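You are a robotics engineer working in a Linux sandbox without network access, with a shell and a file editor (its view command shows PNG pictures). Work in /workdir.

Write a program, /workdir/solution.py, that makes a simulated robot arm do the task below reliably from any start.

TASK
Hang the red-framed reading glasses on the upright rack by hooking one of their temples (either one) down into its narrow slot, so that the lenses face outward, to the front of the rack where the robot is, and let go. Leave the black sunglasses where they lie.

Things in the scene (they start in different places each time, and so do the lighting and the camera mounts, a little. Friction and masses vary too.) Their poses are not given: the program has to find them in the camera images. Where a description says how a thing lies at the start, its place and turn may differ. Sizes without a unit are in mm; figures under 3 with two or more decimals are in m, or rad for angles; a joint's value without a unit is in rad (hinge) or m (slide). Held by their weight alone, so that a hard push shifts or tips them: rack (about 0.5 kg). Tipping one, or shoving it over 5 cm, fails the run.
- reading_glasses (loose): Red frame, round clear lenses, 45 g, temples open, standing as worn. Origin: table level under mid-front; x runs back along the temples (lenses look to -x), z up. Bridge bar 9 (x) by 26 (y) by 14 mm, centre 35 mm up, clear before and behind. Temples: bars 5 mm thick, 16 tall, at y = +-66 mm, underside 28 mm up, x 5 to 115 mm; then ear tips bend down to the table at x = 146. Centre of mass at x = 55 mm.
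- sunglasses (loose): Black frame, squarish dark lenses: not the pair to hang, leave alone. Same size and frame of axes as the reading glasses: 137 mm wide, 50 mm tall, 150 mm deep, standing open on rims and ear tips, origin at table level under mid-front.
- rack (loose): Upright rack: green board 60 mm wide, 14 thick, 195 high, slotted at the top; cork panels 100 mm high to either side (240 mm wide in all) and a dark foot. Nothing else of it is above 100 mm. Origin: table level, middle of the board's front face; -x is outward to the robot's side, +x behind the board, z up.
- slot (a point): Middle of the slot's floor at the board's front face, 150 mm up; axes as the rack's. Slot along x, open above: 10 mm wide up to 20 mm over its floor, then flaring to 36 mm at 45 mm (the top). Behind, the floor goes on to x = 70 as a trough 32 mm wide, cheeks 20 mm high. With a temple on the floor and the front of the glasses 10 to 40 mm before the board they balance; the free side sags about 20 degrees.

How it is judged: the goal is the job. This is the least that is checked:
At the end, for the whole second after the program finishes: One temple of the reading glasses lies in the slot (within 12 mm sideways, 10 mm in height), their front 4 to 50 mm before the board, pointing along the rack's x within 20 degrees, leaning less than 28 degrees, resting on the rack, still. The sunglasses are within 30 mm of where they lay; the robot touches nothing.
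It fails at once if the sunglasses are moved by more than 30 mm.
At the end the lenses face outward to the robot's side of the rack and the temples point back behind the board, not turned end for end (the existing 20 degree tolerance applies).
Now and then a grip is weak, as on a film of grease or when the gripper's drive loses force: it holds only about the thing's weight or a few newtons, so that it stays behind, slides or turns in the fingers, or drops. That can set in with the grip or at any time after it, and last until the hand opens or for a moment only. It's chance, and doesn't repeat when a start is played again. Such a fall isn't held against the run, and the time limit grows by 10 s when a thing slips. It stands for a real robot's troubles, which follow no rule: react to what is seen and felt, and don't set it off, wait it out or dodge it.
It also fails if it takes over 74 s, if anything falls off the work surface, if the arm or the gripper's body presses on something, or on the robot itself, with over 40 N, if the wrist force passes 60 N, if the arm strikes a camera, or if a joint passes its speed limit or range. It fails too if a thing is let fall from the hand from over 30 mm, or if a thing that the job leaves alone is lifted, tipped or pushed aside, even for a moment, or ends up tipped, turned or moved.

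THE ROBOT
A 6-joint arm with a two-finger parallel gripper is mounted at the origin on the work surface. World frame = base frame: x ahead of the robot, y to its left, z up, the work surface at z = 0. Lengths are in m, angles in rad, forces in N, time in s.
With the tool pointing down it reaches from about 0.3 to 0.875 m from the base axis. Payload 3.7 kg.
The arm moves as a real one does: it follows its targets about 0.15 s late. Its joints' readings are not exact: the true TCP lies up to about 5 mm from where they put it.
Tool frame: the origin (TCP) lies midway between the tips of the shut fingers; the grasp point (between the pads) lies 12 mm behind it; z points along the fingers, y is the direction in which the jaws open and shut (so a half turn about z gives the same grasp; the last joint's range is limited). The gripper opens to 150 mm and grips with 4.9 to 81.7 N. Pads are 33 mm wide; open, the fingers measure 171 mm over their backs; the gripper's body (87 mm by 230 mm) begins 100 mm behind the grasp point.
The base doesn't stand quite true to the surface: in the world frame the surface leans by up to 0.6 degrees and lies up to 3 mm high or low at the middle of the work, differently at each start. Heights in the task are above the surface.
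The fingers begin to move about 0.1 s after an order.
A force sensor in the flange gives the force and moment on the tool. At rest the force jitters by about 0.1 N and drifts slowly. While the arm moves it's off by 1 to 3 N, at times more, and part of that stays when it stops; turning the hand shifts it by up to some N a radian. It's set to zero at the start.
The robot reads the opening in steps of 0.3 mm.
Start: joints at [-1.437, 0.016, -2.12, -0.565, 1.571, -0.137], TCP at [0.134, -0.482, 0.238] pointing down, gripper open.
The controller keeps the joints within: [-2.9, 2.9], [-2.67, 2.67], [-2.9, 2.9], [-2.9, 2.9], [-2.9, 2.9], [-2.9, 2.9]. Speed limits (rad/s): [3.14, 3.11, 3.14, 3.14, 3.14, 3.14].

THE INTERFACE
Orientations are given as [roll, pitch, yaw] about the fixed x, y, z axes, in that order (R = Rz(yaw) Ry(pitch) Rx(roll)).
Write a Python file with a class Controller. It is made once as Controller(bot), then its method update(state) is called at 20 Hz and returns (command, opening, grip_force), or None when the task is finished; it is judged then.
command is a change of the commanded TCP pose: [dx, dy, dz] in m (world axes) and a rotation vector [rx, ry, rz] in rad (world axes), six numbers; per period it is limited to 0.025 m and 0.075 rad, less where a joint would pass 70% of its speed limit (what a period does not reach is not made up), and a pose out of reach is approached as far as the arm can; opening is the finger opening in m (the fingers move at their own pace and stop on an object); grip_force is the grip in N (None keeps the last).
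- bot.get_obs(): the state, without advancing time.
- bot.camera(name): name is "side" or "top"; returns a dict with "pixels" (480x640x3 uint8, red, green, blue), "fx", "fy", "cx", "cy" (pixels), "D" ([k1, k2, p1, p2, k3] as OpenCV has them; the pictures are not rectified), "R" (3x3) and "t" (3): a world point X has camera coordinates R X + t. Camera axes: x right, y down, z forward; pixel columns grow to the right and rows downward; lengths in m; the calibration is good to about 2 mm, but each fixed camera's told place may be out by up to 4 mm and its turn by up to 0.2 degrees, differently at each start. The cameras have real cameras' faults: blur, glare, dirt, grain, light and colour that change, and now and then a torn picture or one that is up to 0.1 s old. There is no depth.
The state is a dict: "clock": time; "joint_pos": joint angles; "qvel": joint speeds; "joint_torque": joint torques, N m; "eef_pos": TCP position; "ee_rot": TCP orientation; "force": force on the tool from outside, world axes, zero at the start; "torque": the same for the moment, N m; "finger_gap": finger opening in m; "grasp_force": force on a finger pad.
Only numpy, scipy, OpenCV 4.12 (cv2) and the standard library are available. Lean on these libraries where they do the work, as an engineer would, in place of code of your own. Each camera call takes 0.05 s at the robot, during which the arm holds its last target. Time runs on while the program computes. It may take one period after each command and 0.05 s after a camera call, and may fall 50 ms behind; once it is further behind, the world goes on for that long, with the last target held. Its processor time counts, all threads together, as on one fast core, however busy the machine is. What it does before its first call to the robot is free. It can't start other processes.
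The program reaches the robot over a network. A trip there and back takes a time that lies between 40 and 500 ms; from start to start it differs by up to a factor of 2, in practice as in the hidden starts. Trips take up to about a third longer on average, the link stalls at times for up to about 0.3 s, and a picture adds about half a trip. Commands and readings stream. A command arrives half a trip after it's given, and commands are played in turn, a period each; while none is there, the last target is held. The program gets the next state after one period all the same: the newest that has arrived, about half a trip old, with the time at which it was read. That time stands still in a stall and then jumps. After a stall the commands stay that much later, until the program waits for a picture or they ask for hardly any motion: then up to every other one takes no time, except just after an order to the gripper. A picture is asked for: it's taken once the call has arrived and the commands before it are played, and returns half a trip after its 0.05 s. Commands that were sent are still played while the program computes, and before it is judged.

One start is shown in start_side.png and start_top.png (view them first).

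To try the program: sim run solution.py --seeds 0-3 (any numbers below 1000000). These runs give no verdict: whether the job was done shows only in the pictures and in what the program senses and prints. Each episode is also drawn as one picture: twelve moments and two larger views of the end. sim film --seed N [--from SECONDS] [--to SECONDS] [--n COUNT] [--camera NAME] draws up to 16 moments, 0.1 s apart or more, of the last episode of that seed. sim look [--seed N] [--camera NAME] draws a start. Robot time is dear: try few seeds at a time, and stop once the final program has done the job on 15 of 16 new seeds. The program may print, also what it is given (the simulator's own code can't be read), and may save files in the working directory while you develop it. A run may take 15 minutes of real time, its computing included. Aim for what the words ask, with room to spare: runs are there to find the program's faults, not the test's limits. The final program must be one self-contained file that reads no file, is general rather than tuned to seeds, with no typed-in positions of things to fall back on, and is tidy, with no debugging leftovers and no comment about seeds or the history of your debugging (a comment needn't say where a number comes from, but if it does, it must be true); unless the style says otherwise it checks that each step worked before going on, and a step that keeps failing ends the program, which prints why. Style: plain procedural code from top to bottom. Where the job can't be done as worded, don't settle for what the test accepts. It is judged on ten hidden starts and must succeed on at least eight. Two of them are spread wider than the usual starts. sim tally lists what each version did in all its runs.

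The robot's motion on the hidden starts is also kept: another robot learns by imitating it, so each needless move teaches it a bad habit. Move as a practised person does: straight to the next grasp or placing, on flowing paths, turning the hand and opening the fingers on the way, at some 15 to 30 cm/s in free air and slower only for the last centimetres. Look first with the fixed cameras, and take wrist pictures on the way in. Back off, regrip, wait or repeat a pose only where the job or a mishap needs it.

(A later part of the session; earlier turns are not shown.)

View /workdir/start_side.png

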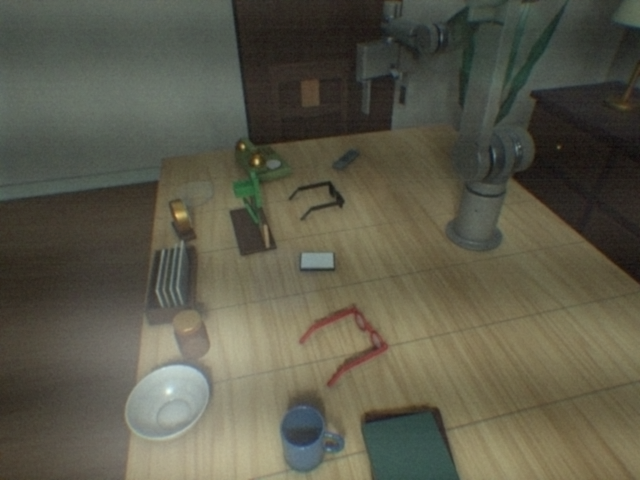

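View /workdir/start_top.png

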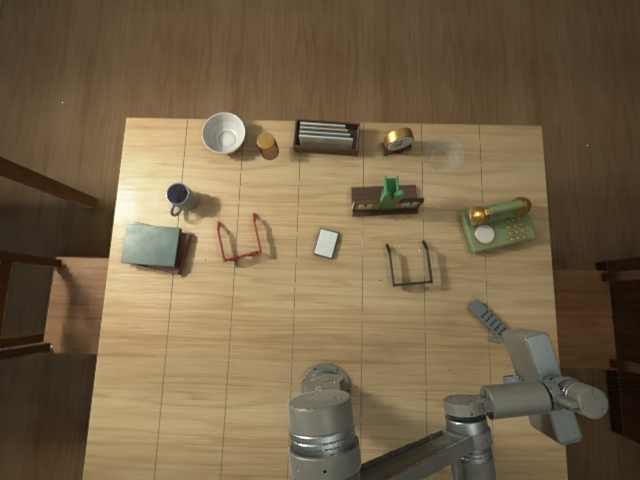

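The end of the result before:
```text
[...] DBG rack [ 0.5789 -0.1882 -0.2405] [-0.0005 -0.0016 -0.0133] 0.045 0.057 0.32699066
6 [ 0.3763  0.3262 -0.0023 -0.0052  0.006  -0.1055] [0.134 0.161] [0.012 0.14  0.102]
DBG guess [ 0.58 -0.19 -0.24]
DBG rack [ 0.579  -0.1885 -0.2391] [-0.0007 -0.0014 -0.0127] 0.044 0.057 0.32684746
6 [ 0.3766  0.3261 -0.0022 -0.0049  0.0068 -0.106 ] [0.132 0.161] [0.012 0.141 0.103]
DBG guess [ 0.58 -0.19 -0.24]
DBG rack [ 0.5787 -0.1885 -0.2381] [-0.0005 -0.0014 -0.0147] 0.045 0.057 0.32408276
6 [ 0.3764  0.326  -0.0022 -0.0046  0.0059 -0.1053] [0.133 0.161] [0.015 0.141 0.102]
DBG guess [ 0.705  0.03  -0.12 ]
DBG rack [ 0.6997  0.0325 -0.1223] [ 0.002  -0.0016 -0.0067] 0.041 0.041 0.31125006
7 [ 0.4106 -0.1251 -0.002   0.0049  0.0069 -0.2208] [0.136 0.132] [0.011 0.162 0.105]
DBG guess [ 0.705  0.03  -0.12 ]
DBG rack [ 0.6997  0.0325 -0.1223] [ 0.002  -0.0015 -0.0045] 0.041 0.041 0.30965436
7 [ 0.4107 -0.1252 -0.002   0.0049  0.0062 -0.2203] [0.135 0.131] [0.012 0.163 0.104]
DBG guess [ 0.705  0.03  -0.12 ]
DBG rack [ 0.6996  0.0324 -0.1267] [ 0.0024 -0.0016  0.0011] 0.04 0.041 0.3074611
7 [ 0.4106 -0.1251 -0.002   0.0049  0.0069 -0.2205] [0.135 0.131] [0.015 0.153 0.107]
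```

```bash
cd /workdir; sed -i '/DBG guess/d' solution.py; cp solution.py vision.py; cat > motion.py <<'E'


# ---------------------------------------------------------------- moving

def step(arm, pose):
    turn = Rotation.from_euler("xyz", pose[3:]) * Rotation.from_euler("xyz", arm.pose[3:]).inv()
    command = np.r_[pose[:3] - arm.pose[:3], turn.as_rotvec()]
    arm.pose = pose
    yield command, arm.opening, GRIP_FORCE


def glide(arm, legs, stop=None, blend=7):
    points, times = [arm.pose], [0.0]
    for pose, speed in legs:
        change = pose - points[-1]
        times.append(times[-1] + max(np.linalg.norm(change[:3]) / speed, np.linalg.norm(change[3:]) / 1.1, 0.01))
        points.append(pose)
    clock = np.arange(-blend, times[-1] / PERIOD + blend + 1) * PERIOD
    path = np.stack([np.interp(clock, times, column) for column in np.transpose(points)], 1)
    path = uniform_filter1d(uniform_filter1d(path, blend, 0, mode="nearest"), 3, 0, mode="nearest")
    for pose in path:
        if stop and stop():
            return False
        if np.abs(pose - arm.pose).max() > 1e-6:
            yield from step(arm, pose)
    return True


def hold(arm, seconds, until=None):
    for _ in range(round(seconds / PERIOD)):
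        if until and until():
            return True
        yield from step(arm, arm.pose)
    return False


def hand_pose(matrix, near):
    pose = pose_of(matrix)
    pose[3:] = near[3:] + wrap(pose[3:] - near[3:])
    return pose


def raised(pose, height):
    return pose + [0, 0, height, 0, 0, 0]


def look(arm, names=("top", "side")):
    views = [prepare(arm.bot.camera(name)) for name in names]
    for name, view in zip(names, views):
        if name == "side":
            view["t"] = view["t"] + view["R"] @ arm.side_offset
    return views


def hung(rack, temple, lift, sag):
    """The glasses' frame with one temple `lift` over the slot's floor, the free side down by `sag`."""
    pivot = frame([-25 * MM, 0, SLOT_FLOOR + TEMPLE_HALF_HEIGHT + lift, temple * sag, 0, 0])
    return rack @ pivot @ frame([0, -temple * TEMPLE_Y, -TEMPLE_Z, 0, 0, 0])


def job(arm):
    views = look(arm)
    rack, arm.side_offset = find_rack(*views)
    views[1]["t"] = views[1]["t"] + views[1]["R"] @ arm.side_offset
    glasses, redness = find_glasses(views)
    arm.note("start", rack=rack, glasses=glasses, offset=arm.side_offset)
    temple = 1 if place(np.linalg.inv(rack), glasses[:3, 3])[1] < 0 else -1
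    hand = frame([0, 0, BRIDGE[2] - PAD_DEPTH - 3 * MM, np.pi, 0, -np.pi / 2])
    level = pose_of(glasses) * [1, 1, 0, 0, 0, 1]
    grasp = hand_pose(frame(level) @ hand, arm.pose)
    above = raised(grasp, 0.09)
    middle = (arm.pose + above) / 2
    middle[:2] *= max(1, 0.37 / np.hypot(*middle[:2]))
    arm.opening = OPENING
    yield from glide(arm, [(middle, 0.28), (above, 0.28), (raised(grasp, 0.03), 0.2), (grasp, 0.09)])
    arm.opening = 0.0
    arm.note("close")
    yield from hold(arm, 2.5, lambda: arm.state["grasp_force"] > 0.6 * GRIP_FORCE)
    arm.note("closed")
    hover = hand_pose(hung(rack, temple, 55 * MM, 0) @ hand, arm.pose)
    high = raised(hover, 0.04)
    knee = arm.pose + 0.3 * (high - arm.pose)
    knee[2] = high[2]
    yield from glide(arm, [(raised(grasp, 0.04), 0.15), (knee, 0.25), (high, 0.22), (hover, 0.12)])
    yield from hold(arm, 0.2)
    views = look(arm)
    expected = frame(arm.pose) @ np.linalg.inv(hand)
    seen, redness = fit_glasses(views, expected, np.array([0.008, 0.01, 0.008, 0.04, 0.04, 0.03]))
    arm.note("hover", expected=expected, seen=seen, redness=redness, temple=temple, error=pose_of(np.linalg.inv(expected) @ seen))
    hand = np.linalg.inv(seen) @ frame(arm.pose)
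    at = lambda lift, sag: hand_pose(hung(rack, temple, lift, sag) @ hand, arm.pose)
    yield from glide(arm, [(at(40 * MM, 0), 0.06), (at(10 * MM, 0), 0.05), (at(1 * MM, 0.2), 0.04)], blend=5)
    arm.note("down")
    yield from hold(arm, 0.7)
    look(arm)
    arm.opening = 0.035
    arm.note("open")
    yield from hold(arm, 2, lambda: arm.state["finger_gap"] > 0.03)
    away = hand_pose(frame(arm.pose) @ frame([0, 0, -0.08, 0, 0, 0]), arm.pose)
    yield from glide(arm, [(away, 0.18)])
    views = look(arm)
    expected = hung(rack, temple, 0, 0.34)
    seen, redness = fit_glasses(views, expected, np.array([0.02, 0.02, 0.02, 0.2, 0.2, 0.2]))
    arm.note("end", expected=expected, seen=seen, redness=redness, error=pose_of(np.linalg.inv(expected) @ seen))


class Controller:
    def __init__(self, bot):
        state = bot.get_obs()
        from types import SimpleNamespace
        self.arm = SimpleNamespace(bot=bot, state=state, pose=np.r_[state["eef_pos"], state["ee_rot"]],
                                   opening=state["finger_gap"], side_offset=np.zeros(3))
        self.job = job(self.arm)

    def update(self, state):
        self.arm.state = state
        return next(self.job, None)
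E
cat > hook.py <<'E'


import pickle as _pk
_Base = Controller
class _Bot:
    def __init__(s, bot, log): s.b, s.log = bot, log
    def get_obs(s): return s.b.get_obs()
    def camera(s, n):
        v = s.b.camera(n); s.log['pics'].append((len(s.log['tr']), n, dict(v))); return v
class Controller(_Base):
    def __init__(s, bot):
        s.log = {'pics': [], 'tr': [], 'notes': []}
        super().__init__(_Bot(bot, s.log))
        s.arm.note = s.note
        globals()['note'] = s.note
    def note(s, name, **k):
        s.log['notes'].append((len(s.log['tr']), name, k))
        print(round(s.arm.state['clock'], 2), name, 'gap %.1f f %.1f' % (s.arm.state['finger_gap'] * 1000, s.arm.state['grasp_force']),
              {a: np.round(b, 4).tolist() for a, b in k.items() if np.ndim(b) < 2})
    def update(s, st):
        try:
            r = super().update(st)
        except Exception:
            import traceback; print(traceback.format_exc()); r = None
        s.log['tr'].append((st, s.arm.pose.copy(), s.arm.opening))
        if r is None:
            key = int(abs([p for p in s.log['pics'] if p[1] == 'top'][0][2]['t'][0]) * 1e7)
            _pk.dump(s.log, open('data/run_%d.pkl' % key, 'wb')); print('LOG', key)
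        return r
E
cat vision.py motion.py hook.py > dev.py; sim run dev.py --seeds 0-2
```

```text
seed 0: ran (16.42 s, 0.38 s of it while the program computed)
  peaks (forces smoothed over 0.04 s; joint_speed as a share of its limit): {'wrist_N': 6.13, 'joint_speed': 0.32}
  printed:
    DBG rack [0.7125 0.1501 0.1758] [-0.0051 -0.0002  0.001 ] 0.056 0.04 0.26678407
    0.0 start gap 150.0 f 0.0 {'offset': [-0.0051, -0.0002, 0.0]}
    4.85 close gap 45.0 f 0.0 {}
    5.61 closed gap 8.9 f 23.6 {}
    8.22 hover gap 8.9 f 25.0 {'redness': [0.082, 0.1523], 'temple': -1, 'error': [0.0056, -0.0044, 0.0026, -0.0011, 0.0074, -0.01]}
    10.97 down gap 8.9 f 25.0 {}
    11.68 open gap 8.9 f 25.0 {}
    14.08 end gap 35.1 f 0.0 {'redness': [0.1098, 0.1183], 'error': [0.0019, -0.0031, 0.0028, -0.0486, 0.0415, 0.0046]}
    LOG 113022
seed 1: ran (16.02 s, 0.29 s of it while the program computed)
  peaks (forces smoothed over 0.04 s; joint_speed as a share of its limit): {'wrist_N': 6.2, 'joint_speed': 0.27}
  printed:
    DBG rack [ 0.7396 -0.0139 -0.0976] [ 0.0043 -0.0023  0.0097] 0.063 0.053 0.2493651
    0.0 start gap 150.0 f 0.0 {'offset': [0.0043, -0.0023, 0.0]}
    3.83 close gap 45.0 f 0.0 {}
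    4.59 closed gap 8.9 f 25.0 {}
    7.44 hover gap 8.9 f 25.0 {'redness': [0.1179, 0.1516], 'temple': 1, 'error': [-0.0023, -0.001, -0.0014, 0.01, 0.0048, -0.0104]}
    10.22 down gap 8.9 f 25.0 {}
    10.95 open gap 8.9 f 25.0 {}
    13.5 end gap 35.1 f 0.0 {'redness': [0.1226, 0.0881], 'error': [0.0016, 0.0038, -0.0016, 0.0586, -0.0371, 0.017]}
    LOG 310888
seed 2: ran (18.63 s, 0.12 s of it while the program computed)
  peaks (forces smoothed over 0.04 s; joint_speed as a share of its limit): {'wrist_N': 6.0, 'joint_speed': 0.31}
  printed:
    DBG rack [ 0.6432 -0.0812 -0.0396] [ 0.0022  0.0125 -0.0099] 0.044 0.048 0.296063
    0.0 start gap 150.0 f 0.0 {'offset': [0.0022, 0.0125, 0.0]}
    5.08 close gap 45.0 f 0.0 {}
    6.04 closed gap 8.9 f 25.0 {}
    8.8 hover gap 8.9 f 25.0 {'redness': [0.1118, 0.1398], 'temple': -1, 'error': [0.0064, -0.0022, 0.0033, 0.002, -0.0023, -0.0231]}
    12.05 down gap 8.9 f 25.0 {}
    12.68 open gap 8.9 f 25.0 {}
    15.72 end gap 35.1 f 0.0 {'redness': [0.1014, 0.0806], 'error': [0.0022, -0.0045, 0.0019, -0.0531, 0.0366, 0.01]}
    LOG 1369
seed 0 drawn, picture: /workdir/pics/film_11_0.png
seed 1 drawn, picture: /workdir/pics/film_11_1.png
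seed 2 drawn, picture: /workdir/pics/film_11_2.png
3 run
```

View /workdir/pics/film_11_0.png

```bash
cd /workdir; cat > an.py <<'E'
import pickle,cv2,numpy as np,sys
import vision as S
def ov(v,G,w=45,size=400,dots=True):
    uv=S.project(v,S.place(G,S.GLASSES_POINTS)); c=uv.mean(0).astype(int); c=np.clip(c,w,[640-w,480-w]); k=size/2/w
    im=cv2.resize(v['pixels'][c[1]-w:c[1]+w,c[0]-w:c[0]+w,::-1],(size,size),interpolation=cv2.INTER_CUBIC)
    if dots:
      for p in uv[::2]: cv2.circle(im,tuple(np.round((p-c+w+.5)*k-.5).astype(int)),1,(255,255,0),-1)
    return im
if __name__=='__main__':
  rows=[]
  for key in sys.argv[1:]:
    L=pickle.load(open(f'data/run_{key}.pkl','rb')); N={n:(i,k) for i,n,k in L['notes']}
    off=N['start'][1]['offset']; row=[]
    for nm in('hover','end'):
        if nm not in N: row+=[np.zeros((400,400,3),np.uint8)]*2; continue
        i,k=N[nm]
        for cam in('top','side'):
            v=dict([p for p in L['pics'] if p[0]<=i and p[1]==cam][-1][2])
            if cam=='side': v['t']=v['t']+v['R']@off
            row.append(ov(v,k['seen'],45 if cam=='top' else 60))
    rows.append(np.hstack(row))
  cv2.imwrite('pics/an.png',np.vstack(rows))
E
cat > tr.py <<'E'
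import pickle,numpy as np,sys
np.set_printoptions(suppress=True,linewidth=200,precision=2,floatmode='fixed')
L=pickle.load(open(f'data/run_{sys.argv[1]}.pkl','rb'))
N={}
for i,n,k in L['notes']: N.setdefault(n,i)
a=N[sys.argv[2]]-int(sys.argv[4] if len(sys.argv)>4 else 3); b=N.get(sys.argv[3],len(L['tr']))+8
for i in range(a,min(b,len(L['tr']))):
    st,p,o=L['tr'][i]
    print(i,'%.2f'%st['clock'],p[:3]*1000,(st['eef_pos']-p[:3])*1000,st['force'],st['torque'],'%.1f %.1f'%(st['finger_gap']*1000,st['grasp_force']),*[n for j,n,k in L['notes'] if j==i])
E
python3 an.py 113022 310888 1369; python3 tr.py 113022 close open; python3 tr.py 310888 hover open
```

View /workdir/pics/an.png

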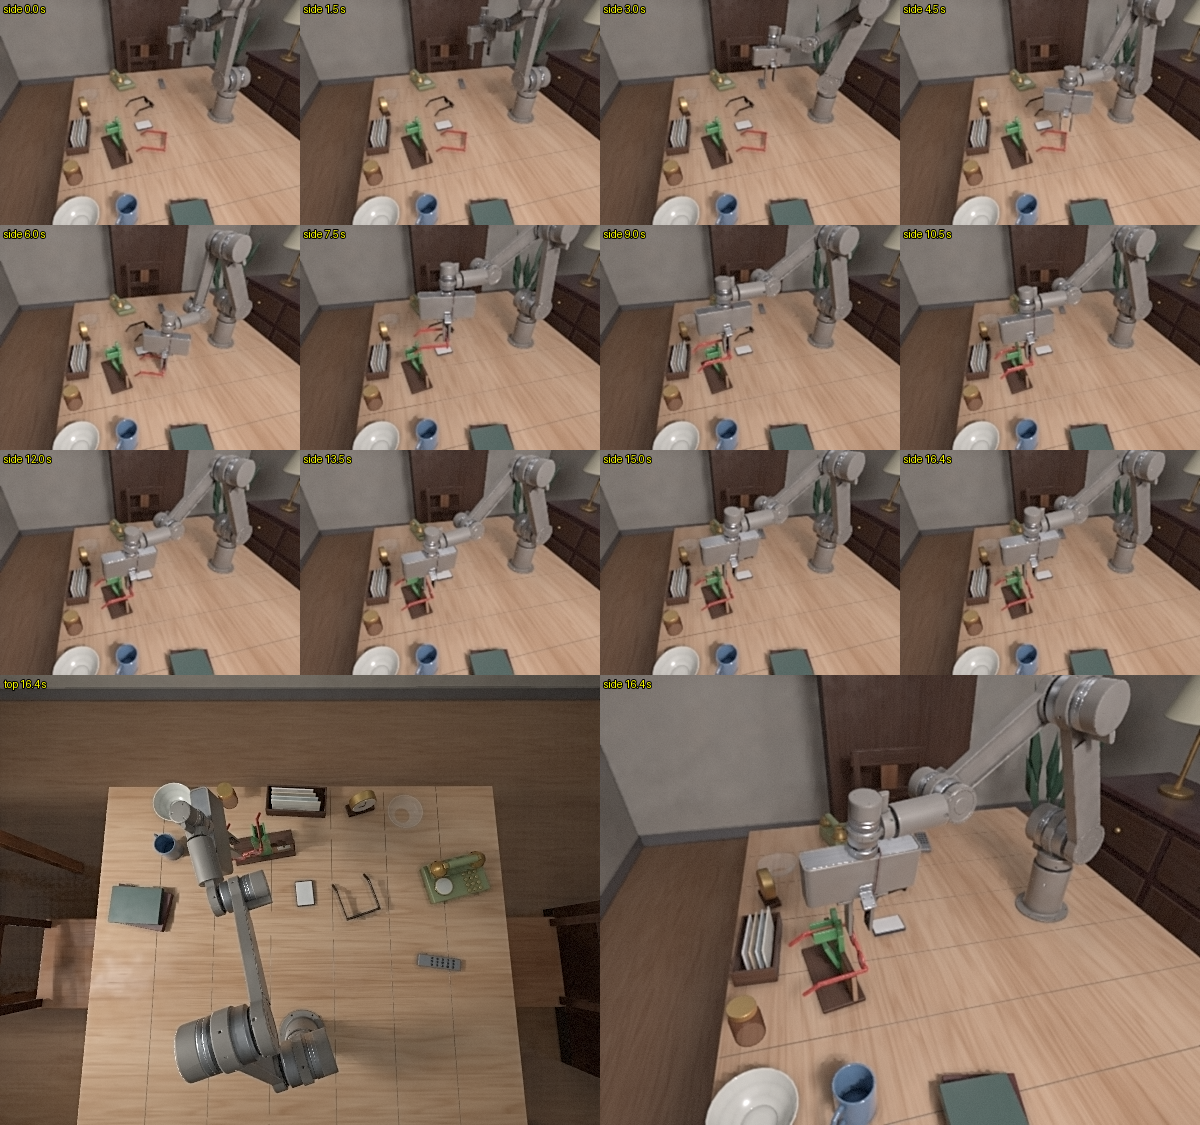

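```text
72 4.75 [450.60 183.25  20.46] [ 0.19 -0.56 50.43] [ 5.73 -3.81  0.64] [-0.09 -0.20  0.00] 45.0 0.0
73 4.75 [450.60 183.25  20.08] [ 0.19 -0.56 50.80] [ 5.73 -3.81  0.64] [-0.09 -0.20  0.00] 45.0 0.0
74 4.80 [450.60 183.25  20.00] [-0.02 -0.26 42.64] [ 5.64 -3.18 -0.56] [-0.10 -0.18  0.01] 45.0 0.0
75 4.85 [450.60 183.25  20.00] [-0.27 -0.21 35.06] [ 5.96 -3.87 -0.55] [-0.11 -0.17  0.02] 45.0 0.0 close
76 4.97 [450.60 183.25  20.00] [-0.52 -0.25 20.68] [ 5.92 -3.24  0.12] [-0.12 -0.17  0.01] 45.0 0.0
77 5.03 [450.60 183.25  20.00] [-0.55 -0.25 14.50] [ 6.04 -3.39 -0.29] [-0.11 -0.19  0.02] 45.0 0.0
78 5.08 [450.60 183.25  20.00] [-0.52 -0.24 10.78] [ 5.80 -3.31 -0.37] [-0.11 -0.18  0.01] 45.0 0.0
79 5.09 [450.60 183.25  20.00] [-0.52 -0.25 10.23] [ 5.61 -3.10 -0.53] [-0.12 -0.18  0.01] 45.0 0.0
80 5.12 [450.60 183.25  20.00] [-0.46 -0.23  8.21] [ 4.87 -3.35 -0.47] [-0.12 -0.18  0.01] 45.0 0.0
81 5.17 [450.60 183.25  20.00] [-0.34 -0.20  5.73] [ 5.32 -3.92 -0.08] [-0.12 -0.18  0.00] 45.0 0.0
82 5.28 [450.60 183.25  20.00] [-0.13 -0.20  2.44] [ 6.02 -3.39 -0.16] [-0.12 -0.18  0.01] 45.0 0.0
83 5.33 [450.60 183.25  20.00] [-0.06 -0.20  1.86] [ 5.95 -3.16 -0.31] [-0.12 -0.17  0.01] 45.0 0.0
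84 5.38 [450.60 183.25  20.00] [ 0.07 -0.17  1.55] [ 5.81 -2.86  0.06] [-0.11 -0.19  0.02] 44.4 0.0
85 5.42 [450.60 183.25  20.00] [ 0.18 -0.16  1.45] [ 5.78 -3.25  0.12] [-0.12 -0.18  0.01] 39.1 0.0
86 5.44 [450.60 183.25  20.00] [ 0.22 -0.14  1.44] [ 5.47 -3.04  0.47] [-0.12 -0.19  0.02] 36.7 0.0
87 5.49 [450.60 183.25  20.00] [ 0.26 -0.14  1.40] [ 6.08 -3.29  0.39] [-0.12 -0.19  0.01] 28.6 0.0
88 5.54 [450.60 183.25  20.00] [ 0.27 -0.14  1.34] [ 6.09 -3.62 -0.05] [-0.14 -0.20  0.01] 20.0 0.0
89 5.61 [450.60 183.25  20.36] [ 0.24 -0.16  0.87] [ 5.46 -4.42  3.18] [-0.21  0.14 -0.06] 8.9 23.6 closed
90 5.66 [450.60 183.25  21.43] [ 0.32 -0.15 -0.19] [ 5.49 -3.49  2.51] [-0.17 -0.00  0.01] 8.9 25.0
91 5.72 [450.60 183.25  23.57] [ 0.34 -0.15 -2.35] [ 4.70 -3.35  3.58] [-0.20  0.13  0.01] 8.9 25.0
92 5.77 [450.60 183.25  26.79] [ 0.37 -0.14 -5.56] [ 4.57 -3.75  4.48] [-0.22  0.17  0.00] 8.9 25.0
93 5.83 [450.60 183.25  31.07] [ 0.41 -0.13 -9.85] [ 4.32 -3.42  5.51] [-0.17  0.24 -0.00] 8.9 25.0
94 5.88 [450.73 183.27  36.57] [  0.30  -0.16 -15.35] [ 4.00 -3.13  6.38] [-0.07  0.33  0.01] 8.9 25.0
95 5.91 [451.17 183.32  43.48] [ -0.12  -0.21 -22.26] [ 4.29 -2.65  5.81] [-0.03  0.24  0.01] 8.9 25.0
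96 5.95 [452.10 183.42  51.66] [ -1.05  -0.31 -30.44] [ 4.30 -2.97  6.05] [-0.04  0.28  0.01] 8.9 25.0
97 6.00 [453.61 183.59  60.82] [ -2.55  -0.49 -39.60] [ 4.52 -2.92  6.25] [-0.05  0.27 -0.00] 8.9 25.0
98 6.07 [455.67 183.83  70.60] [ -4.61  -0.72 -49.37] [ 4.24 -2.93  6.37] [-0.04  0.27  0.01] 8.9 25.0
99 6.12 [458.30 184.13  81.00] [ -7.31  -1.05 -59.77] [ 6.13 -2.62  1.63] [ 0.01 -0.21  0.01] 8.9 25.0
100 6.16 [461.49 184.49  92.03] [-11.01  -1.58 -70.76] [ 5.90 -3.05 -0.19] [-0.07 -0.19  0.01] 8.9 25.0
101 6.21 [465.12 184.90 103.53] [-15.56  -2.30 -81.62] [ 5.76 -3.50 -1.16] [-0.11 -0.17  0.02] 8.9 25.0
102 6.28 [469.00 185.34 115.32] [-20.17  -2.99 -90.39] [ 5.37 -3.18 -1.35] [-0.10 -0.14  0.01] 8.9 25.0
103 6.33 [472.94 185.78 127.17] [-24.07  -3.46 -98.28] [ 5.29 -3.59 -0.68] [-0.09 -0.15  0.01] 8.9 25.0
104 6.37 [476.88 186.23 139.03] [ -27.74   -3.88 -105.87] [ 5.51 -3.52 -1.31] [-0.10 -0.16  0.01] 8.9 25.0
105 6.37 [480.82 186.68 150.88] [ -31.69   -4.33 -117.73] [ 5.51 -3.52 -1.31] [-0.10 -0.16  0.01] 8.9 25.0
106 6.42 [484.76 187.12 162.73] [ -35.18   -4.73 -123.48] [ 4.78 -3.00 -1.80] [-0.10 -0.13  0.01] 8.9 25.0
107 6.47 [488.70 187.57 174.59] [ -38.34   -5.07 -128.09] [ 4.78 -3.46 -1.15] [-0.10 -0.13  0.01] 8.9 25.0
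108 6.58 [492.64 188.02 186.44] [ -38.26   -4.98 -119.04] [ 4.92 -3.47 -1.09] [-0.09 -0.12  0.02] 8.9 25.0
109 6.63 [496.83 188.49 197.88] [ -39.77   -5.12 -120.23] [ 5.11 -2.94 -1.01] [-0.09 -0.12  0.01] 8.9 25.0
110 6.68 [501.59 189.03 208.34] [ -41.36   -5.25 -119.83] [ 6.58 -3.21 -0.60] [-0.09 -0.13  0.01] 8.9 25.0
111 6.72 [507.27 189.67 217.26] [ -44.66   -5.60 -121.21] [ 5.62 -3.56 -0.30] [-0.09 -0.13 -0.00] 8.9 25.0
112 6.76 [513.94 190.43 224.48] [ -48.17   -5.96 -118.78] [ 4.97 -3.13 -0.47] [-0.09 -0.12  0.00] 8.9 25.0
113 6.81 [521.61 191.30 230.01] [ -51.86   -6.34 -112.48] [ 5.62 -3.59 -0.94] [-0.08 -0.13  0.01] 8.9 25.0
114 6.88 [530.28 192.28 233.84] [-54.51  -6.62 -98.46] [ 5.83 -2.69  0.48] [-0.08 -0.15  0.01] 8.9 25.0
115 6.93 [539.94 193.38 235.99] [-60.19  -7.24 -88.68] [ 5.15 -2.45  0.04] [-0.08 -0.13  0.00] 8.9 25.0
116 6.97 [550.36 194.56 236.85] [-67.32  -8.05 -79.65] [ 5.12 -2.36 -0.18] [-0.07 -0.13  0.01] 8.9 25.0
117 7.03 [561.21 195.79 237.00] [-74.23  -8.83 -67.96] [ 5.12 -2.99 -0.69] [-0.09 -0.12 -0.00] 8.9 25.0
118 7.07 [572.14 197.02 237.00] [-81.80  -9.68 -58.13] [ 4.45 -2.45 -0.14] [-0.07 -0.11  0.01] 8.9 25.0
119 7.12 [583.07 198.26 237.00] [-88.44 -10.41 -46.54] [ 4.31 -1.75  0.19] [-0.07 -0.09  0.01] 8.9 25.0
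120 7.17 [594.00 199.50 237.00] [-94.60 -11.08 -35.56] [ 4.55 -1.21  1.19] [-0.07 -0.09  0.01] 8.9 25.0
121 7.22 [604.84 200.73 236.95] [-99.00 -11.52 -24.04] [ 4.19 -1.99  0.08] [-0.08 -0.06 -0.00] 8.9 25.0
122 7.28 [615.07 201.89 236.57] [-102.89  -11.95  -15.32] [ 3.75 -2.37 -0.75] [-0.08 -0.04 -0.00] 8.9 25.0
123 7.33 [624.17 202.92 235.56] [-104.70  -12.15   -7.24] [ 4.27 -1.61  0.44] [-0.07 -0.04 -0.00] 8.9 25.0
124 7.38 [631.71 203.77 233.70] [-104.01  -12.05   -0.12] [ 4.14 -1.56  0.43] [-0.06 -0.04 -0.01] 8.9 25.0
125 7.42 [637.68 204.45 230.98] [-102.50  -11.87    5.50] [ 2.37 -1.39  0.50] [-0.07 -0.03  0.00] 8.9 25.0
126 7.43 [642.10 204.95 227.41] [-103.79  -12.03    9.89] [ 3.17 -1.13  0.36] [-0.07 -0.05 -0.00] 8.9 25.0
127 7.48 [644.95 205.27 222.97] [-96.86 -11.28  15.83] [ 3.20 -0.79 -0.01] [-0.05 -0.05  0.01] 8.9 25.0
128 7.58 [646.34 205.43 217.88] [-79.33  -9.37  21.38] [ 3.20 -0.67 -1.20] [-0.04 -0.03  0.00] 8.9 25.0
129 7.62 [646.77 205.48 212.69] [-69.13  -8.24  26.40] [ 2.08 -0.69 -1.50] [-0.03 -0.04  0.01] 8.9 25.0
130 7.68 [646.77 205.48 207.98] [-56.57  -6.85  30.92] [ 1.29 -0.82 -0.20] [-0.03 -0.04  0.01] 8.9 25.0
131 7.73 [646.77 205.48 204.12] [-45.91  -5.66  34.59] [ 1.88  0.34 -0.11] [-0.01 -0.05 -0.00] 8.9 25.0
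132 7.77 [646.77 205.48 201.13] [-39.04  -4.89  37.34] [ 1.90 -0.09 -0.19] [-0.01 -0.06  0.00] 8.9 25.0
133 7.82 [646.77 205.48 198.99] [-29.42  -3.81  38.75] [ 2.35  0.15 -0.25] [-0.03 -0.07 -0.00] 8.9 25.0
134 7.87 [646.77 205.48 197.71] [-21.01  -2.86  38.62] [ 2.22 -0.14  0.46] [-0.00 -0.07  0.00] 8.9 25.0
135 7.92 [646.77 205.48 197.14] [-13.09  -1.99  36.47] [1.93 0.65 1.00] [-0.01 -0.10  0.01] 8.9 25.0
136 7.97 [646.77 205.48 197.00] [-8.44 -1.54 32.98] [ 1.05 -0.41 -0.22] [-0.01 -0.06  0.01] 8.9 25.0
137 8.03 [646.77 205.48 197.00] [-4.48 -1.11 27.95] [ 1.49 -0.45 -0.21] [-0.00 -0.07  0.00] 8.9 25.0
138 8.08 [646.77 205.48 197.00] [-2.39 -0.86 23.16] [ 1.55  0.29 -0.15] [-0.01 -0.04  0.01] 8.9 25.0
139 8.12 [646.77 205.48 197.00] [-1.33 -0.70 19.17] [ 0.87  0.07 -0.01] [ 0.00 -0.03  0.00] 8.9 25.0
140 8.18 [646.77 205.48 197.00] [-0.86 -0.63 14.42] [ 0.80  0.30 -0.35] [-0.01 -0.01 -0.00] 8.9 25.0
141 8.22 [646.70 205.51 196.82] [-0.79 -0.66 10.26] [ 0.63 -0.05 -0.10] [-0.01  0.01  0.00] 8.9 25.0 hover
142 9.21 [646.50 205.62 196.26] [ 0.38 -0.74  1.40] [ 0.56 -0.34 -0.31] [-0.01  0.01  0.00] 8.9 25.0
143 9.26 [646.09 205.82 195.15] [ 0.78 -0.94  2.49] [ 0.56 -0.21 -0.23] [-0.01  0.01 -0.00] 8.9 25.0
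144 9.33 [645.48 206.13 193.49] [ 1.39 -1.26  4.16] [ 0.79 -0.01 -0.25] [-0.01  0.01 -0.00] 8.9 25.0
145 9.38 [644.66 206.54 191.27] [ 2.20 -1.67  6.37] [ 1.00  0.12 -0.42] [-0.01  0.01 -0.01] 8.9 25.0
146 9.42 [643.71 207.02 188.68] [ 3.15 -2.14  8.95] [ 0.84 -0.13 -0.40] [-0.02  0.01 -0.00] 8.9 25.0
147 9.45 [642.73 207.52 185.92] [ 4.13 -2.64 11.73] [ 0.82 -0.14 -0.40] [-0.01  0.01  0.01] 8.9 25.0
148 9.53 [641.87 207.95 183.18] [ 4.98 -3.07 14.44] [ 0.94 -0.17 -0.28] [-0.02  0.00  0.00] 8.9 25.0
149 9.57 [641.19 208.30 180.50] [ 5.67 -3.42 17.09] [ 0.83 -0.18 -0.25] [-0.01  0.01 -0.01] 8.9 25.0
150 9.62 [640.71 208.54 177.87] [ 6.18 -3.66 19.60] [ 1.10 -0.02  0.28] [-0.01  0.00 -0.00] 8.9 25.0
151 9.68 [640.43 208.68 175.30] [ 6.40 -3.80 21.75] [ 0.73 -0.67  0.24] [-0.02  0.00 -0.01] 8.9 25.0
152 9.72 [640.32 208.74 172.77] [ 6.31 -3.91 23.41] [ 0.74 -0.31 -0.28] [-0.02 -0.00 -0.01] 8.9 25.0
153 9.77 [640.30 208.75 170.26] [ 6.01 -3.98 24.75] [ 0.63 -0.25  0.28] [-0.03 -0.00 -0.01] 8.9 25.0
154 9.82 [640.30 208.75 167.76] [ 5.34 -3.83 25.33] [ 1.33 -0.22 -0.13] [-0.03 -0.02 -0.00] 8.9 25.0
155 9.88 [640.30 208.75 165.26] [ 4.22 -3.39 24.96] [ 0.81 -0.05 -0.00] [-0.02 -0.00 -0.01] 8.9 25.0
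156 9.93 [640.30 208.75 162.76] [ 3.13 -2.87 24.69] [ 1.17 -0.09 -0.27] [-0.02  0.01 -0.00] 8.9 25.0
157 9.98 [640.30 208.75 160.26] [ 1.88 -2.26 23.92] [ 0.32  0.07 -0.78] [-0.02  0.02 -0.01] 8.9 25.0
158 10.03 [640.30 208.75 157.76] [ 1.06 -1.76 24.00] [ 0.67  0.56 -1.10] [-0.01  0.05  0.00] 8.9 25.0
159 10.08 [640.30 208.73 155.29] [ 0.68 -1.32 24.39] [ 0.97  0.53 -0.30] [0.00 0.02 0.01] 8.9 25.0
160 10.13 [640.31 208.66 152.87] [ 0.49 -0.93 24.69] [ 1.38  0.12 -0.58] [0.01 0.00 0.00] 8.9 25.0
161 10.18 [640.34 208.52 150.55] [ 0.32 -0.58 24.71] [ 0.92  0.19 -0.39] [-0.01  0.01 -0.00] 8.9 25.0
162 10.21 [640.38 208.29 148.34] [ 0.21 -0.28 25.69] [ 0.45  0.12 -0.48] [-0.01  0.02 -0.00] 8.9 25.0
163 10.26 [640.43 207.97 146.24] [ 0.07  0.11 25.28] [ 0.20 -0.03 -0.44] [-0.03  0.02 -0.00] 8.9 25.0
164 10.31 [640.50 207.59 144.23] [-0.05  0.53 24.76] [ 0.81 -0.59 -0.35] [-0.02  0.02 -0.00] 8.9 25.0
165 10.36 [640.58 207.16 142.27] [-0.14  0.97 24.20] [ 0.80 -0.64 -0.07] [-0.02  0.02 -0.00] 8.9 25.0
166 10.41 [640.65 206.73 140.32] [-0.23  1.41 23.63] [ 0.34  0.22 -0.09] [-0.01  0.01  0.00] 8.9 25.0
167 10.47 [640.73 206.30 138.37] [-0.31  1.87 22.26] [ 1.13 -0.06 -0.07] [-0.00  0.01  0.00] 8.9 25.0
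168 10.53 [640.81 205.87 136.42] [-0.42  2.40 21.73] [ 0.66 -0.18 -0.15] [-0.01  0.03  0.00] 8.9 25.0
169 10.58 [640.89 205.43 134.46] [-0.50  2.69 20.83] [ 0.87 -0.28 -0.10] [-0.01  0.01  0.00] 8.9 25.0
170 10.63 [640.96 205.00 132.52] [-0.66  2.94 20.53] [ 1.23 -0.80 -0.14] [-0.02  0.02  0.00] 8.9 25.0
171 10.66 [641.03 204.60 130.72] [-0.73  3.24 21.33] [ 1.51 -0.87 -0.16] [-0.01  0.02 -0.00] 8.9 25.0
172 10.71 [641.10 204.26 129.18] [-0.65  3.26 21.05] [ 0.87 -0.60 -0.03] [-0.02  0.02  0.00] 8.9 25.0
173 10.76 [641.14 204.01 128.04] [-0.52  3.18 20.39] [ 0.31 -0.78  0.09] [ 0.00  0.02 -0.00] 8.9 25.0
174 10.78 [641.17 203.84 127.29] [-0.49  3.20 20.20] [ 0.29 -0.79 -0.24] [0.01 0.02 0.00] 8.9 25.0
175 10.83 [641.19 203.76 126.91] [-0.45  3.02 18.61] [ 0.59 -0.51 -0.61] [0.03 0.03 0.00] 8.9 25.0
176 10.88 [641.19 203.73 126.79] [-0.45  2.83 16.72] [ 0.77 -0.19 -0.20] [0.05 0.03 0.00] 8.9 25.0
177 10.97 [641.19 203.73 126.79] [-0.64  2.33 12.87] [ 1.05 -0.67 -1.03] [ 0.10  0.04 -0.00] 8.9 25.0 down
178 11.01 [641.19 203.73 126.79] [-0.75  2.08 11.42] [ 0.94 -0.33 -1.33] [0.12 0.04 0.00] 8.9 25.0
179 11.06 [641.19 203.73 126.79] [-0.94  1.67  9.23] [ 1.21 -0.41 -1.22] [ 0.13  0.05 -0.00] 8.9 25.0
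180 11.11 [641.19 203.73 126.79] [-1.09  1.26  7.09] [ 0.46 -0.71 -1.98] [ 0.15  0.07 -0.00] 8.9 25.0
181 11.16 [641.19 203.73 126.79] [-1.13  0.93  5.15] [ 0.02  0.12 -1.33] [0.09 0.03 0.00] 8.9 25.0
182 11.21 [641.19 203.73 126.79] [-0.81  0.62  3.80] [-0.40  0.25  0.94] [-0.14  0.11 -0.09] 8.9 25.0
183 11.28 [641.19 203.73 126.79] [-0.25  0.36  2.67] [-1.02 -0.52  2.09] [-0.28  0.11 -0.13] 8.9 25.0
184 11.32 [641.19 203.73 126.79] [-0.01  0.23  2.03] [-1.08 -0.54  2.28] [-0.30  0.14 -0.15] 8.9 25.0
185 11.38 [641.19 203.73 126.79] [0.11 0.12 1.60] [-0.76 -0.71  2.25] [-0.27  0.13 -0.14] 8.9 25.0
186 11.43 [641.19 203.73 126.79] [0.19 0.02 1.37] [-0.47  0.04  2.56] [-0.18  0.11 -0.11] 8.9 25.0
187 11.48 [641.19 203.73 126.79] [ 0.30 -0.10  1.32] [-0.24  0.64  2.15] [-0.06  0.04 -0.04] 8.9 25.0
188 11.53 [641.19 203.73 126.79] [ 0.36 -0.24  1.31] [0.03 0.55 2.56] [-0.01 -0.04  0.00] 8.9 25.0
189 11.58 [641.19 203.73 126.79] [ 0.40 -0.35  1.29] [0.53 0.61 2.02] [ 0.00 -0.08  0.03] 8.9 25.0
190 11.63 [641.19 203.73 126.79] [ 0.41 -0.41  1.24] [0.32 0.67 2.65] [ 0.00 -0.10  0.05] 8.9 25.0
191 11.68 [641.19 203.73 126.79] [ 0.42 -0.46  1.21] [0.74 0.97 2.78] [-0.01 -0.12  0.05] 8.9 25.0 open
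192 12.62 [641.19 203.73 126.79] [ 0.41 -0.56  0.97] [1.00 0.89 3.42] [-0.08 -0.20  0.07] 8.9 25.0
193 12.68 [641.19 203.73 126.79] [ 0.42 -0.57  0.97] [0.82 0.94 3.30] [-0.08 -0.20  0.07] 8.9 25.0
194 12.72 [641.19 203.73 126.79] [ 0.41 -0.56  0.95] [0.73 1.21 3.43] [-0.08 -0.20  0.07] 8.9 25.0
195 12.78 [641.19 203.73 126.79] [ 0.41 -0.56  0.95] [0.59 0.92 3.30] [-0.08 -0.20  0.06] 8.9 25.0
196 12.82 [641.19 203.73 126.79] [ 0.41 -0.56  0.96] [0.93 1.03 3.31] [-0.07 -0.20  0.07] 8.9 25.0
197 12.87 [641.19 203.73 126.79] [ 0.41 -0.56  0.95] [0.73 0.85 3.42] [-0.08 -0.20  0.08] 8.9 25.0
198 12.92 [641.19 203.73 126.79] [ 0.41 -0.57  0.95] [0.72 0.89 3.25] [-0.07 -0.20  0.07] 8.9 25.0
122 7.28 [678.71 -74.47 197.00] [-5.17 -5.44 31.24] [-1.66 -1.31 -0.21] [ 0.04  0.00 -0.03] 8.9 25.0
123 7.33 [678.71 -74.47 197.00] [-2.78 -3.52 26.85] [-2.22 -0.74  0.03] [ 0.04  0.02 -0.04] 8.9 25.0
124 7.39 [678.71 -74.47 197.00] [-1.09 -2.30 21.26] [-2.19 -1.37 -0.21] [ 0.02  0.01 -0.03] 8.9 25.0
125 7.44 [678.74 -74.46 196.80] [-0.69 -1.77 16.36] [-2.53 -0.63 -0.05] [ 0.01  0.04 -0.04] 8.9 25.0 hover
126 8.59 [678.84 -74.41 196.21] [-0.07 -0.61  1.42] [-1.95 -1.08 -0.02] [-0.01  0.06 -0.03] 8.9 25.0
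127 8.63 [679.04 -74.33 195.03] [-0.26 -0.70  2.60] [-2.28 -1.03  0.14] [-0.01  0.06 -0.03] 8.9 25.0
128 8.68 [679.35 -74.19 193.26] [-0.57 -0.83  4.37] [-2.11 -1.02  0.07] [-0.01  0.06 -0.03] 8.9 25.0
129 8.72 [679.74 -74.02 190.92] [-0.96 -1.00  6.71] [-1.94 -0.89 -0.08] [-0.01  0.06 -0.02] 8.9 25.0
130 8.80 [680.15 -73.85 188.22] [-1.38 -1.17  9.41] [-2.33 -1.02 -0.32] [-0.01  0.06 -0.03] 8.9 25.0
131 8.85 [680.52 -73.69 185.39] [-1.74 -1.33 12.24] [-2.00 -0.88 -0.17] [-0.01  0.06 -0.03] 8.9 25.0
132 8.90 [680.78 -73.57 182.66] [-2.01 -1.46 14.97] [-1.98 -0.91  0.30] [-0.02  0.06 -0.03] 8.9 25.0
133 8.93 [680.94 -73.50 180.01] [-2.17 -1.53 17.62] [-2.21 -1.14 -0.06] [-0.01  0.06 -0.02] 8.9 25.0
134 8.98 [681.02 -73.47 177.45] [-2.24 -1.57 20.14] [-2.23 -0.83 -0.08] [-0.00  0.06 -0.03] 8.9 25.0
135 9.03 [681.04 -73.46 174.93] [-2.14 -1.61 22.56] [-1.84 -1.39 -0.04] [-0.01  0.06 -0.03] 8.9 25.0
136 9.11 [681.04 -73.46 172.43] [-1.85 -1.58 24.35] [-2.12 -1.56  0.13] [-0.01  0.06 -0.02] 8.9 25.0
137 9.16 [681.04 -73.46 169.93] [-1.58 -1.50 25.76] [-2.16 -1.26  0.54] [-0.01  0.06 -0.02] 8.9 25.0
138 9.20 [681.04 -73.46 167.43] [-1.43 -1.37 26.89] [-1.91 -0.83  0.21] [-0.01  0.05 -0.03] 8.9 25.0
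139 9.25 [681.04 -73.46 164.93] [-1.47 -1.16 27.63] [-1.86 -0.61 -0.19] [ 0.00  0.06 -0.03] 8.9 25.0
140 9.30 [681.04 -73.46 162.43] [-1.21 -1.05 28.47] [-2.11 -0.47  0.03] [ 0.01  0.07 -0.03] 8.9 25.0
141 9.33 [681.04 -73.45 159.94] [-0.90 -1.01 29.74] [-2.27 -0.82  0.22] [-0.00  0.06 -0.03] 8.9 25.0
142 9.38 [681.04 -73.40 157.50] [-0.58 -0.94 30.35] [-2.60 -1.75  0.06] [ 0.01  0.05 -0.03] 8.9 25.0
143 9.43 [681.05 -73.30 155.15] [-0.36 -0.89 30.11] [-2.42 -0.70 -0.37] [ 0.00  0.05 -0.03] 8.9 25.0
144 9.50 [681.07 -73.12 152.91] [-0.26 -0.85 28.16] [-2.13 -0.81 -0.48] [ 0.01  0.06 -0.02] 8.9 25.0
145 9.55 [681.09 -72.86 150.77] [-0.25 -1.05 27.60] [-1.95 -0.36 -0.11] [ 0.01  0.06 -0.03] 8.9 25.0
146 9.60 [681.12 -72.54 148.73] [-0.23 -1.36 27.09] [-2.16 -0.46  0.07] [ 0.01  0.06 -0.04] 8.9 25.0
147 9.61 [681.16 -72.17 146.74] [-0.26 -1.73 28.66] [-2.45 -0.58 -0.00] [ 0.01  0.06 -0.03] 8.9 25.0
148 9.65 [681.19 -71.79 144.78] [-0.23 -2.14 28.59] [-1.96 -1.16 -0.09] [ 0.01  0.06 -0.02] 8.9 25.0
149 9.70 [681.23 -71.41 142.82] [-0.20 -2.56 28.17] [-1.99 -0.81  0.17] [ 0.00  0.06 -0.03] 8.9 25.0
150 9.75 [681.26 -71.03 140.85] [-0.19 -2.95 27.71] [-2.31 -0.80  0.48] [ 0.01  0.06 -0.03] 8.9 25.0
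151 9.83 [681.30 -70.65 138.89] [-0.19 -3.34 25.60] [-2.11 -1.03 -0.05] [ 0.01  0.06 -0.02] 8.9 25.0
152 9.88 [681.33 -70.28 136.98] [-0.24 -3.68 25.04] [-2.30 -1.22 -0.20] [-0.01  0.06 -0.04] 8.9 25.0
153 9.93 [681.37 -69.95 135.25] [-0.23 -3.44 24.31] [-1.94 -0.48 -0.39] [ 0.02  0.06 -0.03] 8.9 25.0
154 9.98 [681.39 -69.67 133.83] [-0.21 -3.12 23.31] [-2.18 -0.87 -0.42] [-0.15  0.07 -0.05] 8.9 25.0
155 10.03 [681.41 -69.48 132.81] [-0.21 -3.27 22.07] [-2.05 -2.19  0.04] [-0.29  0.08 -0.06] 8.9 25.0
156 10.08 [681.42 -69.35 132.18] [-0.16 -3.32 20.57] [-1.56 -2.59  0.38] [-0.37  0.09 -0.07] 8.9 25.0
157 10.13 [681.43 -69.30 131.89] [-0.11 -3.28 18.81] [-2.10 -2.68  0.39] [-0.39  0.08 -0.07] 8.9 25.0
158 10.18 [681.43 -69.28 131.81] [-0.10 -3.20 17.19] [-2.06 -2.18  0.35] [-0.36  0.08 -0.06] 8.9 25.0
159 10.22 [681.43 -69.28 131.81] [-0.09 -3.08 15.21] [-2.16 -2.59 -0.23] [-0.33  0.08 -0.07] 8.9 25.0 down
160 10.28 [681.43 -69.28 131.81] [-0.07 -2.92 13.24] [-2.21 -3.16 -0.33] [-0.36  0.09 -0.06] 8.9 25.0
161 10.35 [681.43 -69.28 131.81] [-0.07 -2.67 10.33] [-2.31 -2.99 -0.32] [-0.35  0.08 -0.05] 8.9 25.0
162 10.40 [681.43 -69.28 131.81] [-0.07 -2.45  8.55] [-2.11 -2.81 -0.72] [-0.44  0.09 -0.06] 8.9 25.0
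163 10.45 [681.43 -69.28 131.81] [-0.02 -2.25  6.89] [-2.31 -3.07  0.17] [-0.53  0.10 -0.07] 8.9 25.0
164 10.47 [681.43 -69.28 131.81] [ 0.01 -2.13  6.08] [-1.99 -3.22 -0.80] [-0.48  0.09 -0.06] 8.9 25.0
165 10.53 [681.43 -69.28 131.81] [ 0.00 -1.92  4.51] [-2.63 -3.42 -1.04] [-0.48  0.08 -0.07] 8.9 25.0
166 10.57 [681.43 -69.28 131.81] [-0.04 -1.74  3.17] [-2.51 -3.44 -1.36] [-0.52  0.09 -0.08] 8.9 25.0
167 10.66 [681.43 -69.28 131.81] [-0.02 -1.44  1.63] [-2.54 -3.51 -1.00] [-0.54  0.11 -0.07] 8.9 25.0
168 10.71 [681.43 -69.28 131.81] [ 0.00 -1.24  1.10] [-2.27 -3.63 -1.20] [-0.55  0.10 -0.07] 8.9 25.0
169 10.74 [681.43 -69.28 131.81] [ 0.04 -1.12  0.93] [-2.14 -3.65 -1.13] [-0.54  0.11 -0.06] 8.9 25.0
170 10.79 [681.43 -69.28 131.81] [ 0.10 -0.90  0.81] [-2.36 -3.57 -1.05] [-0.55  0.12 -0.06] 8.9 25.0
171 10.84 [681.43 -69.28 131.81] [ 0.14 -0.69  0.81] [-2.33 -3.43 -1.55] [-0.55  0.12 -0.07] 8.9 25.0
172 10.90 [681.43 -69.28 131.81] [ 0.16 -0.48  0.79] [-1.99 -3.29 -1.52] [-0.55  0.11 -0.07] 8.9 25.0
173 10.95 [681.43 -69.28 131.81] [ 0.16 -0.41  0.78] [-2.05 -3.10 -1.70] [-0.56  0.10 -0.06] 8.9 25.0 open
174 11.98 [681.43 -69.28 131.81] [ 0.19 -0.37  0.71] [-1.82 -2.59 -1.92] [-0.36  0.08 -0.03] 8.9 25.0
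175 12.03 [681.43 -69.28 131.81] [ 0.18 -0.37  0.70] [-1.95 -2.66 -1.82] [-0.36  0.09 -0.03] 8.9 25.0
176 12.07 [681.43 -69.28 131.81] [ 0.19 -0.38  0.70] [-2.13 -2.53 -1.85] [-0.35  0.08 -0.03] 8.9 25.0
177 12.22 [681.43 -69.28 131.81] [ 0.19 -0.38  0.71] [-1.79 -2.45 -1.75] [-0.35  0.09 -0.04] 8.9 25.0
178 12.26 [681.43 -69.28 131.81] [ 0.19 -0.39  0.71] [-2.05 -2.28 -1.55] [-0.34  0.09 -0.03] 8.9 25.0
179 12.29 [681.43 -69.28 131.81] [ 0.19 -0.38  0.70] [-1.85 -2.40 -1.52] [-0.36  0.09 -0.03] 8.9 25.0
180 12.34 [681.43 -69.28 131.81] [ 0.19 -0.38  0.71] [-2.02 -2.62 -1.92] [-0.35  0.09 -0.03] 8.9 25.0
```

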